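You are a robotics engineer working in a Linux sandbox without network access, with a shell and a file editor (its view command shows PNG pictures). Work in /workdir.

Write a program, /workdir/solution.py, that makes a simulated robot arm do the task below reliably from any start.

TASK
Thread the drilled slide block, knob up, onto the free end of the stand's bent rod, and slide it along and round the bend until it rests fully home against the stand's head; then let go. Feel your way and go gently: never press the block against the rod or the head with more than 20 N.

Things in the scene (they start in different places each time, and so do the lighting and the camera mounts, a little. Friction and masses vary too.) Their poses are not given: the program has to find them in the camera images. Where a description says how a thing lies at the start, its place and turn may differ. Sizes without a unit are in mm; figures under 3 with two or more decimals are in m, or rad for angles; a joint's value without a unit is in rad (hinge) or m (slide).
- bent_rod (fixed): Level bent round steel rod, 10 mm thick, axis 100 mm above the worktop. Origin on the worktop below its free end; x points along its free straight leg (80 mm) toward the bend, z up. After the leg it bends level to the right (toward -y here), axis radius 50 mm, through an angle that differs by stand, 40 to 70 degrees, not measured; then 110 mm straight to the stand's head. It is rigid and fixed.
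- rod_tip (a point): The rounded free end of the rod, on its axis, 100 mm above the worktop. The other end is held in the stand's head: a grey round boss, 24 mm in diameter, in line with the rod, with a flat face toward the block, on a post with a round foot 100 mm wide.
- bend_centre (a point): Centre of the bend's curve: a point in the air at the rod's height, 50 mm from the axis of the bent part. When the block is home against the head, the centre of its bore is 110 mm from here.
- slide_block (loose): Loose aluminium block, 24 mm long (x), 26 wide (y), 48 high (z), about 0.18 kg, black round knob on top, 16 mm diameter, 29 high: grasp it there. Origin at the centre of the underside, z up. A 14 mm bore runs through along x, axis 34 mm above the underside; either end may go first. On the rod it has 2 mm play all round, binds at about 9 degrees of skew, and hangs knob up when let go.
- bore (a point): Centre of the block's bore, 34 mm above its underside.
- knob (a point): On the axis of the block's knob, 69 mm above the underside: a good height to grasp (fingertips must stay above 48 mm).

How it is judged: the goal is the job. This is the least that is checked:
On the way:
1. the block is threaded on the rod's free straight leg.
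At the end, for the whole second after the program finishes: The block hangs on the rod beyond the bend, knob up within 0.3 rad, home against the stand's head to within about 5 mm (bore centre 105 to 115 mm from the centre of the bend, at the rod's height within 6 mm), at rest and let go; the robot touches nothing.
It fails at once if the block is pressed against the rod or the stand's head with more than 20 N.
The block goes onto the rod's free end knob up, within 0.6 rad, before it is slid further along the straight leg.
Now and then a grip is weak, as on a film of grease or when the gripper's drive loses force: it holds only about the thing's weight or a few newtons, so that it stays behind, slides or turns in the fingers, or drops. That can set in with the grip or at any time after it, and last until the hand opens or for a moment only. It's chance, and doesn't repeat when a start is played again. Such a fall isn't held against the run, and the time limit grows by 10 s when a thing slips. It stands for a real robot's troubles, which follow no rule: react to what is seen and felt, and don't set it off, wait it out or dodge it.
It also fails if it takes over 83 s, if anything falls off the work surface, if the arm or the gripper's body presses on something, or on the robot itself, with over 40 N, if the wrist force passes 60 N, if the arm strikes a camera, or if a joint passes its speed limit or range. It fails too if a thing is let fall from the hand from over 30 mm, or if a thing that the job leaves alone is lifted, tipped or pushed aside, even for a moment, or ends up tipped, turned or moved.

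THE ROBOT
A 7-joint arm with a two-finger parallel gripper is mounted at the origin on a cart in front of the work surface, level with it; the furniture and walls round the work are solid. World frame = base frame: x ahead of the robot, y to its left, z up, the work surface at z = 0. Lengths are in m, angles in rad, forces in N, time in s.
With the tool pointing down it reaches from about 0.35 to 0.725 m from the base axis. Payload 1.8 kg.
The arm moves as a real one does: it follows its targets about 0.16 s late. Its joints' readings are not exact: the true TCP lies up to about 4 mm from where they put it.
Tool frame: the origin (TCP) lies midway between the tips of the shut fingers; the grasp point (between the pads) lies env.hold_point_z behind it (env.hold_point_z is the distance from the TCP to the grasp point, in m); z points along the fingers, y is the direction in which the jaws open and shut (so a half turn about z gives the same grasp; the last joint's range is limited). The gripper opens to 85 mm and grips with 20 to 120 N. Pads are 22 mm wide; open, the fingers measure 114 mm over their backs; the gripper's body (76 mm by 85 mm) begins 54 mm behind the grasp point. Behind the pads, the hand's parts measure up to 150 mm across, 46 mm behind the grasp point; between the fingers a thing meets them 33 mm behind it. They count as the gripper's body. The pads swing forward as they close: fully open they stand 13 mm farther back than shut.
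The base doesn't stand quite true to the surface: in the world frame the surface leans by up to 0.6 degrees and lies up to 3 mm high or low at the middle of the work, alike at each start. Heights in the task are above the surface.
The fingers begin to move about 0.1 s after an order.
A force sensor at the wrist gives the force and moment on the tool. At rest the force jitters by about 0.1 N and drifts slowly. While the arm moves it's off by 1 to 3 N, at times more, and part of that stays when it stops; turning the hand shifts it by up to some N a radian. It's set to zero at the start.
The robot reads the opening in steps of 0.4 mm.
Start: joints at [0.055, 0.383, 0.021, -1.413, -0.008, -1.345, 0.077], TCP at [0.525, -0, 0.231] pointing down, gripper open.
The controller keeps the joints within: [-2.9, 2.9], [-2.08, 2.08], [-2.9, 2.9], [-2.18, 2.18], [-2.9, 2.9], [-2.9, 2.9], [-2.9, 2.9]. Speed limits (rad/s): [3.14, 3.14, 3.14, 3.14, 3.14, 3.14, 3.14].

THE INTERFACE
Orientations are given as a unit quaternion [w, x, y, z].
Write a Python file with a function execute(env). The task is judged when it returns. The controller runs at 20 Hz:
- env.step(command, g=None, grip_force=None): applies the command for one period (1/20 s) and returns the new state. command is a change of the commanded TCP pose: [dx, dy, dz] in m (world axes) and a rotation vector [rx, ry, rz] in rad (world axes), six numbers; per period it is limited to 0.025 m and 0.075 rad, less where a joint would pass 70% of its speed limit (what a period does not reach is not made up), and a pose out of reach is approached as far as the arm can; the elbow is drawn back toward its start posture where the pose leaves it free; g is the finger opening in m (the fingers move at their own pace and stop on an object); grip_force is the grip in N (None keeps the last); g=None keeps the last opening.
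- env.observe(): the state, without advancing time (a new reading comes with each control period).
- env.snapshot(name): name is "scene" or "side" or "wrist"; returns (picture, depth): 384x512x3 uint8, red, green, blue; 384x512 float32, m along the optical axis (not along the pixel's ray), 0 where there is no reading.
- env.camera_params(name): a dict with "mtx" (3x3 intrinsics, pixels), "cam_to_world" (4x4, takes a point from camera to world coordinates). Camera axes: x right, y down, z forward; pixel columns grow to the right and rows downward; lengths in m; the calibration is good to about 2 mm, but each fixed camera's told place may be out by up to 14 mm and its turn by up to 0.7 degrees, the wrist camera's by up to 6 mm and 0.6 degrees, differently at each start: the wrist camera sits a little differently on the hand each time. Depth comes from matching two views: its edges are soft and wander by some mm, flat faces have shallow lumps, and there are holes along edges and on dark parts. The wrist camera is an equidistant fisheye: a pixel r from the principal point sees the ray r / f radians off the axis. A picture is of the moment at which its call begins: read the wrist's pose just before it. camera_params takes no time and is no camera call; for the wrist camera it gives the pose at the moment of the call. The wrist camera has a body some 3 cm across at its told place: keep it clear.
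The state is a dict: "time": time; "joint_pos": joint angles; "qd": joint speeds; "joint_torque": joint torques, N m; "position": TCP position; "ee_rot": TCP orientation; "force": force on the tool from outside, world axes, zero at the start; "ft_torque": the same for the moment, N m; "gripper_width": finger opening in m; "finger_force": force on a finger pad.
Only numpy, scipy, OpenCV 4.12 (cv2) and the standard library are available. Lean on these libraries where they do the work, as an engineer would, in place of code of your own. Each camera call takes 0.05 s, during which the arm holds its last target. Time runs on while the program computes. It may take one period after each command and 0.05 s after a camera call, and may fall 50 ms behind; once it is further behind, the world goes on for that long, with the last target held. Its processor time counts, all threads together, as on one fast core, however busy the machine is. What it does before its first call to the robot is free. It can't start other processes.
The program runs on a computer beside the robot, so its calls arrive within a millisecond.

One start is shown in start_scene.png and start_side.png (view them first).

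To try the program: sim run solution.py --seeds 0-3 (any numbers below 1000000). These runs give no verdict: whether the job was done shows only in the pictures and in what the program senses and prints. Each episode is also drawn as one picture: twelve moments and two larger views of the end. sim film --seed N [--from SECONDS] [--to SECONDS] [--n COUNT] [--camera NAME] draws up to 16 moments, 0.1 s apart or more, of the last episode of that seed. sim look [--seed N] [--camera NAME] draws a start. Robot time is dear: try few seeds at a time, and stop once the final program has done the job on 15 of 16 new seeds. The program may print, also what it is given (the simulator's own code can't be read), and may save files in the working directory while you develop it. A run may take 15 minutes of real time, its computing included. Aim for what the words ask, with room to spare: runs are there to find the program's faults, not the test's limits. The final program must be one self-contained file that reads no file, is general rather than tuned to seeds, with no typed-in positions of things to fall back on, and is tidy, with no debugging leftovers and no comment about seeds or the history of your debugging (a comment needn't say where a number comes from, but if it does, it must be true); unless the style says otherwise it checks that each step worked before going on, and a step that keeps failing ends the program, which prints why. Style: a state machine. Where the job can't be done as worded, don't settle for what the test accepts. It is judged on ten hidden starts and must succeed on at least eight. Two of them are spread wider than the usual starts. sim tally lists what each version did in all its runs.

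View /workdir/start_scene.png

View /workdir/start_side.png

```bash
cd /workdir; ls -la; sim --help; sim run --help; sim film --help; sim look --help; nproc; python3 -c "import matplotlib; print(matplotlib.__version__)"
```

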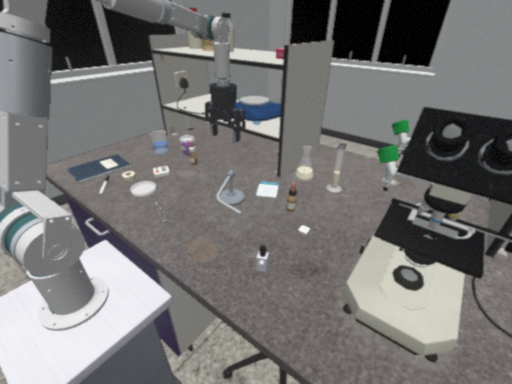

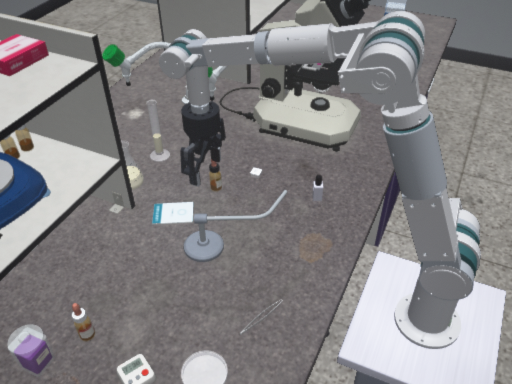

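```text
total 604
drwxr-xr-x  3 agent agent   4096 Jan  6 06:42 .
drwxr-xr-x 23 root  root    4096 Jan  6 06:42 ..
drwxr-xr-x  2 agent agent   4096 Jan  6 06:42 pics
-rw-r--r--  1 agent agent 314418 Jan  1  1970 start_scene.png
-rw-r--r--  1 agent agent 286805 Jan  1  1970 start_side.png
usage: sim [-h] {run,look,film,tally} ...

positional arguments:
  {run,look,film,tally}

options:
  -h, --help            show this help message and exit
usage: sim run [-h] [--seeds SEEDS] [--film] program

positional arguments:
  program

options:
  -h, --help     show this help message and exit
  --seeds SEEDS
  --film
usage: sim film [-h] [--seed SEED] [--from START] [--to STOP] [--n N]
                [--camera CAMERA]

options:
  -h, --help       show this help message and exit
  --seed SEED
  --from START
  --to STOP
  --n N
  --camera CAMERA
usage: sim look [-h] [--seed SEED] [--camera CAMERA]

options:
  -h, --help       show this help message and exit
  --seed SEED
  --camera CAMERA
4
Traceback (most recent call last):
  File "<string>", line 1, in <module>
    import matplotlib; print(matplotlib.__version__)
    ^^^^^^^^^^^^^^^^^
ModuleNotFoundError: No module named 'matplotlib'
```

```bash
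cd /workdir; mkdir -p data; cat > cap.py <<'E'
import numpy as np, pickle, os, time
def execute(env):
    d={'st':env.observe(),'hp':env.hold_point_z}
    for n in ('scene','side','wrist'):
        p=env.camera_params(n); im,dp=env.snapshot(n); d[n]=(im,dp,p)
    print(d['st'],d['hp'],[d[n][2] for n in ('scene','side','wrist')], [a for a in dir(env) if not a.startswith('_')])
    pickle.dump(d,open('data/c_%d.pkl'%time.time_ns(),'wb'))
E
time sim run cap.py --seeds 0-7 | cut -c1-400 | head -90; ls data pics; sim tally
```

```text
seed 0: ran (1.45 s)
  peaks (forces smoothed over 0.04 s; joint_speed as a share of its limit): {'wrist_N': 0.23, 'joint_speed': 0.01}
  printed:
    {'time': 0.0, 'joint_pos': array([ 0.05816662,  0.38334491,  0.02582768, -1.41369426,  0.00414327,
           -1.34562215,  0.07625616]), 'qd': array([-0.00493127, -0.00120379, -0.00459925,  0.00129517, -0.0372363 ,
            0.0029035 ,  0.00011039]), 'joint_torque': array([-4.98577513e-01, -2.23020046e+01, -9.39474264e-01,  1.07435300e+01,
           -3.90975783e-01, -1.08100998e-01,  7.55196251e-03]), 'position': array([0.52456996, 0.00749749, 0.23058398]), 'ee_rot': array([-0.00678955,  0.99997291,  0.00265444, -0.00101774]), 'force': array([0., 0., 0.]), 'ft_torque': array([-0.0029703 , -0.0019213 , -0.00446781]), 'finger_force': 0.0, 'gripper_width': 0.085314} 0.0187 [{'mtx': array([[266.81827499,   0.        , 258.24863417],
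           [  0.        , 266.81827499, 193.55927717],
           [  0.        ,   0.        ,   1.        ]]), 'cam_to_world': array([[ 0.6251686 , -0.46466389,  0.62709783, -0.05204394],
           [-0.77946655, -0.33057812,  0.53211841, -0.59497896],
           [-0.03995139, -0.8214655 , -0.56885702,  0.56435579],
           [ 0.        ,  0.        ,  0.        ,  1.        ]])}, {'mtx': array([[518.52552848,   0.        , 255.44056848],
           [  0.        , 518.52552848, 192.67143037],
           [  0.        ,   0.        ,   1.        ]]), 'cam_to_world': array([[-0.8939971 , -0.29554469,  0.33678261,  0.02730076],
           [-0.44798471,  0.60445591, -0.65874331,  0.73176958],
           [-0.00888215, -0.73978807, -0.67278133,  0.97076281],
           [ 0.        ,  0.        ,  0.        ,  1.        ]])}, {'mtx': array([[297.31863964,   0.        , 255.80230598],
           [  0.        , 297.31863964, 189.67331813],
           [  0.        ,   0.        ,   1.        ]]), 'cam_to_world': array([[ 0.00491085, -0.95275242, -0.30370828,  0.60324183],
           [-0.99989411, -0.00883895,  0.01156047, -0.01466436],
           [-0.01369873,  0.30361935, -0.95269493,  0.37401943],
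           [ 0.        ,  0.        ,  0.        ,  1.        ]])}] ['MotionError', 'camera_params', 'hold_point_z', 'observe', 'snapshot', 'step']
seed 1: ran (1.45 s)
  peaks (forces smoothed over 0.04 s; joint_speed as a share of its limit): {'wrist_N': 0.23, 'joint_speed': 0.01}
  printed:
    {'time': 0.0, 'joint_pos': array([ 0.05816823,  0.38334639,  0.02582544, -1.41369586,  0.00414372,
           -1.3456179 ,  0.07625298]), 'qd': array([-0.00481805, -0.00091624, -0.00312202,  0.001965  , -0.03713911,
            0.00231578,  0.00033222]), 'joint_torque': array([-4.97483420e-01, -2.22938635e+01, -9.35560547e-01,  1.07532211e+01,
           -3.83723808e-01, -1.04974251e-01,  7.42449501e-03]), 'position': array([0.52457054, 0.00749745, 0.23058269]), 'ee_rot': array([-0.00678942,  0.99997291,  0.00265573, -0.00101714]), 'force': array([0., 0., 0.]), 'ft_torque': array([ 0.00440888, -0.0100873 ,  0.00298443]), 'finger_force': 0.0, 'gripper_width': 0.085314} 0.0187 [{'mtx': array([[266.81827499,   0.        , 258.24863417],
           [  0.        , 266.81827499, 193.55927717],
           [  0.        ,   0.        ,   1.        ]]), 'cam_to_world': array([[ 0.6343266 , -0.44008224,  0.63557642, -0.03242063],
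           [-0.77297673, -0.34862549,  0.53006343, -0.57422374],
           [-0.01169336, -0.82751911, -0.56131576,  0.55946972],
           [ 0.        ,  0.        ,  0.        ,  1.        ]])}, {'mtx': array([[518.52552848,   0.        , 255.44056848],
           [  0.        , 518.52552848, 192.67143037],
           [  0.        ,   0.        ,   1.        ]]), 'cam_to_world': array([[-0.90376662, -0.28913684,  0.31560382,  0.04514886],
           [-0.42800991,  0.61679057, -0.6605883 ,  0.7357652 ],
           [-0.00366105, -0.73209922, -0.68118817,  0.99492308],
           [ 0.        ,  0.        ,  0.        ,  1.        ]])}, {'mtx': array([[297.31863964,   0.        , 255.80230598],
           [  0.        , 297.31863964, 189.67331813],
           [  0.        ,   0.        ,   1.        ]]), 'cam_to_world': array([[ 0.00491085, -0.95275242, -0.30370828,  0.60324075],
           [-0.99989411, -0.00883895,  0.01156047, -0.01467242],
           [-0.01369873,  0.30361935, -0.95269493,  0.37401451],
           [ 0.        ,  0.        ,  0.        ,  1.        ]])}] ['MotionError', 'camera_params', 'hold_point_z', 'observe', 'snapshot', 'step']
seed 2: ran (1.45 s)
  peaks (forces smoothed over 0.04 s; joint_speed as a share of its limit): {'wrist_N': 0.23, 'joint_speed': 0.01}
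  printed:
    {'time': 0.0, 'joint_pos': array([ 0.05817039,  0.38334644,  0.02582648, -1.41369441,  0.00414197,
           -1.34561661,  0.07625405]), 'qd': array([-3.67432883e-03, -6.07312530e-04, -3.49399040e-03,  7.30696457e-04,
           -3.72346914e-02,  1.92070734e-03,  9.28749563e-05]), 'joint_torque': array([-4.98724381e-01, -2.23013361e+01, -9.47728043e-01,  1.07434412e+01,
           -3.88745446e-01, -1.07548475e-01, -1.25390837e-03]), 'position': array([0.52457159, 0.00749864, 0.23058321]), 'ee_rot': array([-0.00678886,  0.99997291,  0.00265694, -0.00101576]), 'force': array([0., 0., 0.]), 'ft_torque': array([ 0.00111036,  0.00579282, -0.00315499]), 'finger_force': 0.0, 'gripper_width': 0.085314} 0.0187 [{'mtx': array([[266.81827499,   0.        , 258.24863417],
           [  0.        , 266.81827499, 193.55927717],
           [  0.        ,   0.        ,   1.        ]]), 'cam_to_world': array([[ 0.63611675, -0.44539942,  0.63005939, -0.05927126],
           [-0.77154348, -0.35793878,  0.52592821, -0.58883777],
           [-0.00872543, -0.82066996, -0.57133587,  0.56507075],
           [ 0.        ,  0.        ,  0.        ,  1.        ]])}, {'mtx': array([[518.52552848,   0.        , 255.44056848],
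           [  0.        , 518.52552848, 192.67143037],
           [  0.        ,   0.        ,   1.        ]]), 'cam_to_world': array([[-0.89080958, -0.29153024,  0.3485232 ,  0.05243496],
           [-0.45355574,  0.61660605, -0.64349372,  0.73566478],
           [-0.02730363, -0.73130506, -0.68150379,  0.99141149],
           [ 0.        ,  0.        ,  0.        ,  1.        ]])}, {'mtx': array([[297.31863964,   0.        , 255.80230598],
           [  0.        , 297.31863964, 189.67331813],
           [  0.        ,   0.        ,   1.        ]]), 'cam_to_world': array([[ 0.00491085, -0.95275242, -0.30370828,  0.60325056],
           [-0.99989411, -0.00883895,  0.01156047, -0.01467575],
           [-0.01369873,  0.30361935, -0.95269493,  0.37400548],
           [ 0.        ,  0.        ,  0.        ,  1.        ]])}] ['MotionError', 'camera_params', 'hold_point_z', 'observe', 'snapshot', 'step']
seed 3: ran (1.45 s)
  peaks (forces smoothed over 0.04 s; joint_speed as a share of its limit): {'wrist_N': 0.23, 'joint_speed': 0.01}
  printed:
    {'time': 0.0, 'joint_pos': array([ 0.05816883,  0.38334615,  0.02582487, -1.41369459,  0.00414589,
           -1.34561875,  0.07625456]), 'qd': array([-4.07849157e-03, -4.54499439e-04, -4.11080034e-03,  9.10972885e-04,
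           -3.76098141e-02,  1.25694592e-03, -8.09692522e-06]), 'joint_torque': array([-4.90459057e-01, -2.22978595e+01, -9.43477672e-01,  1.07360064e+01,
           -3.88957099e-01, -1.02823184e-01,  9.12357433e-03]), 'position': array([0.52457066, 0.00749816, 0.23058321]), 'ee_rot': array([-0.00679038,  0.9999729 ,  0.00265473, -0.0010169 ]), 'force': array([0., 0., 0.]), 'ft_torque': array([-0.0029343 , -0.0040792 , -0.00623781]), 'finger_force': 0.0, 'gripper_width': 0.085314} 0.0187 [{'mtx': array([[266.81827499,   0.        , 258.24863417],
           [  0.        , 266.81827499, 193.55927717],
           [  0.        ,   0.        ,   1.        ]]), 'cam_to_world': array([[ 0.66755163, -0.41043613,  0.62122218, -0.04710661],
           [-0.74431909, -0.38923977,  0.54266149, -0.57538809],
           [ 0.0190765 , -0.82464209, -0.56533309,  0.56998405],
           [ 0.        ,  0.        ,  0.        ,  1.        ]])}, {'mtx': array([[518.52552848,   0.        , 255.44056848],
           [  0.        , 518.52552848, 192.67143037],
           [  0.        ,   0.        ,   1.        ]]), 'cam_to_world': array([[-0.8702729 , -0.34739325,  0.3492034 ,  0.02676924],
           [-0.49210447,  0.58238382, -0.64704117,  0.73679301],
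           [ 0.02140732, -0.73494695, -0.67778663,  0.98955802],
           [ 0.        ,  0.        ,  0.        ,  1.        ]])}, {'mtx': array([[297.31863964,   0.        , 255.80230598],
           [  0.        , 297.31863964, 189.67331813],
           [  0.        ,   0.        ,   1.        ]]), 'cam_to_world': array([[ 0.00491085, -0.95275242, -0.30370828,  0.60324285],
           [-0.99989411, -0.00883895,  0.01156047, -0.01466727],
           [-0.01369873,  0.30361935, -0.95269493,  0.37401671],
           [ 0.        ,  0.        ,  0.        ,  1.        ]])}] ['MotionError', 'camera_params', 'hold_point_z', 'observe', 'snapshot', 'step']
seed 4: ran (1.45 s)
  peaks (forces smoothed over 0.04 s; joint_speed as a share of its limit): {'wrist_N': 0.23, 'joint_speed': 0.01}
data:
c_1799217762893717773.pkl
c_1799217762916449942.pkl
c_1799217762979027398.pkl
c_1799217762989221378.pkl
c_1799217767087054113.pkl
c_1799217767092906663.pkl
c_1799217767207129226.pkl
c_1799217767239442874.pkl

pics:
version 1, cap.py: 8 runs, on seeds 0-7; peak wrist force 0 N, highest fall 0 mm, largest shift of a thing to be left alone 0 mm
The program as it stands hasn't run.

real	0m9.876s
user	0m0.024s
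sys	0m0.009s
```

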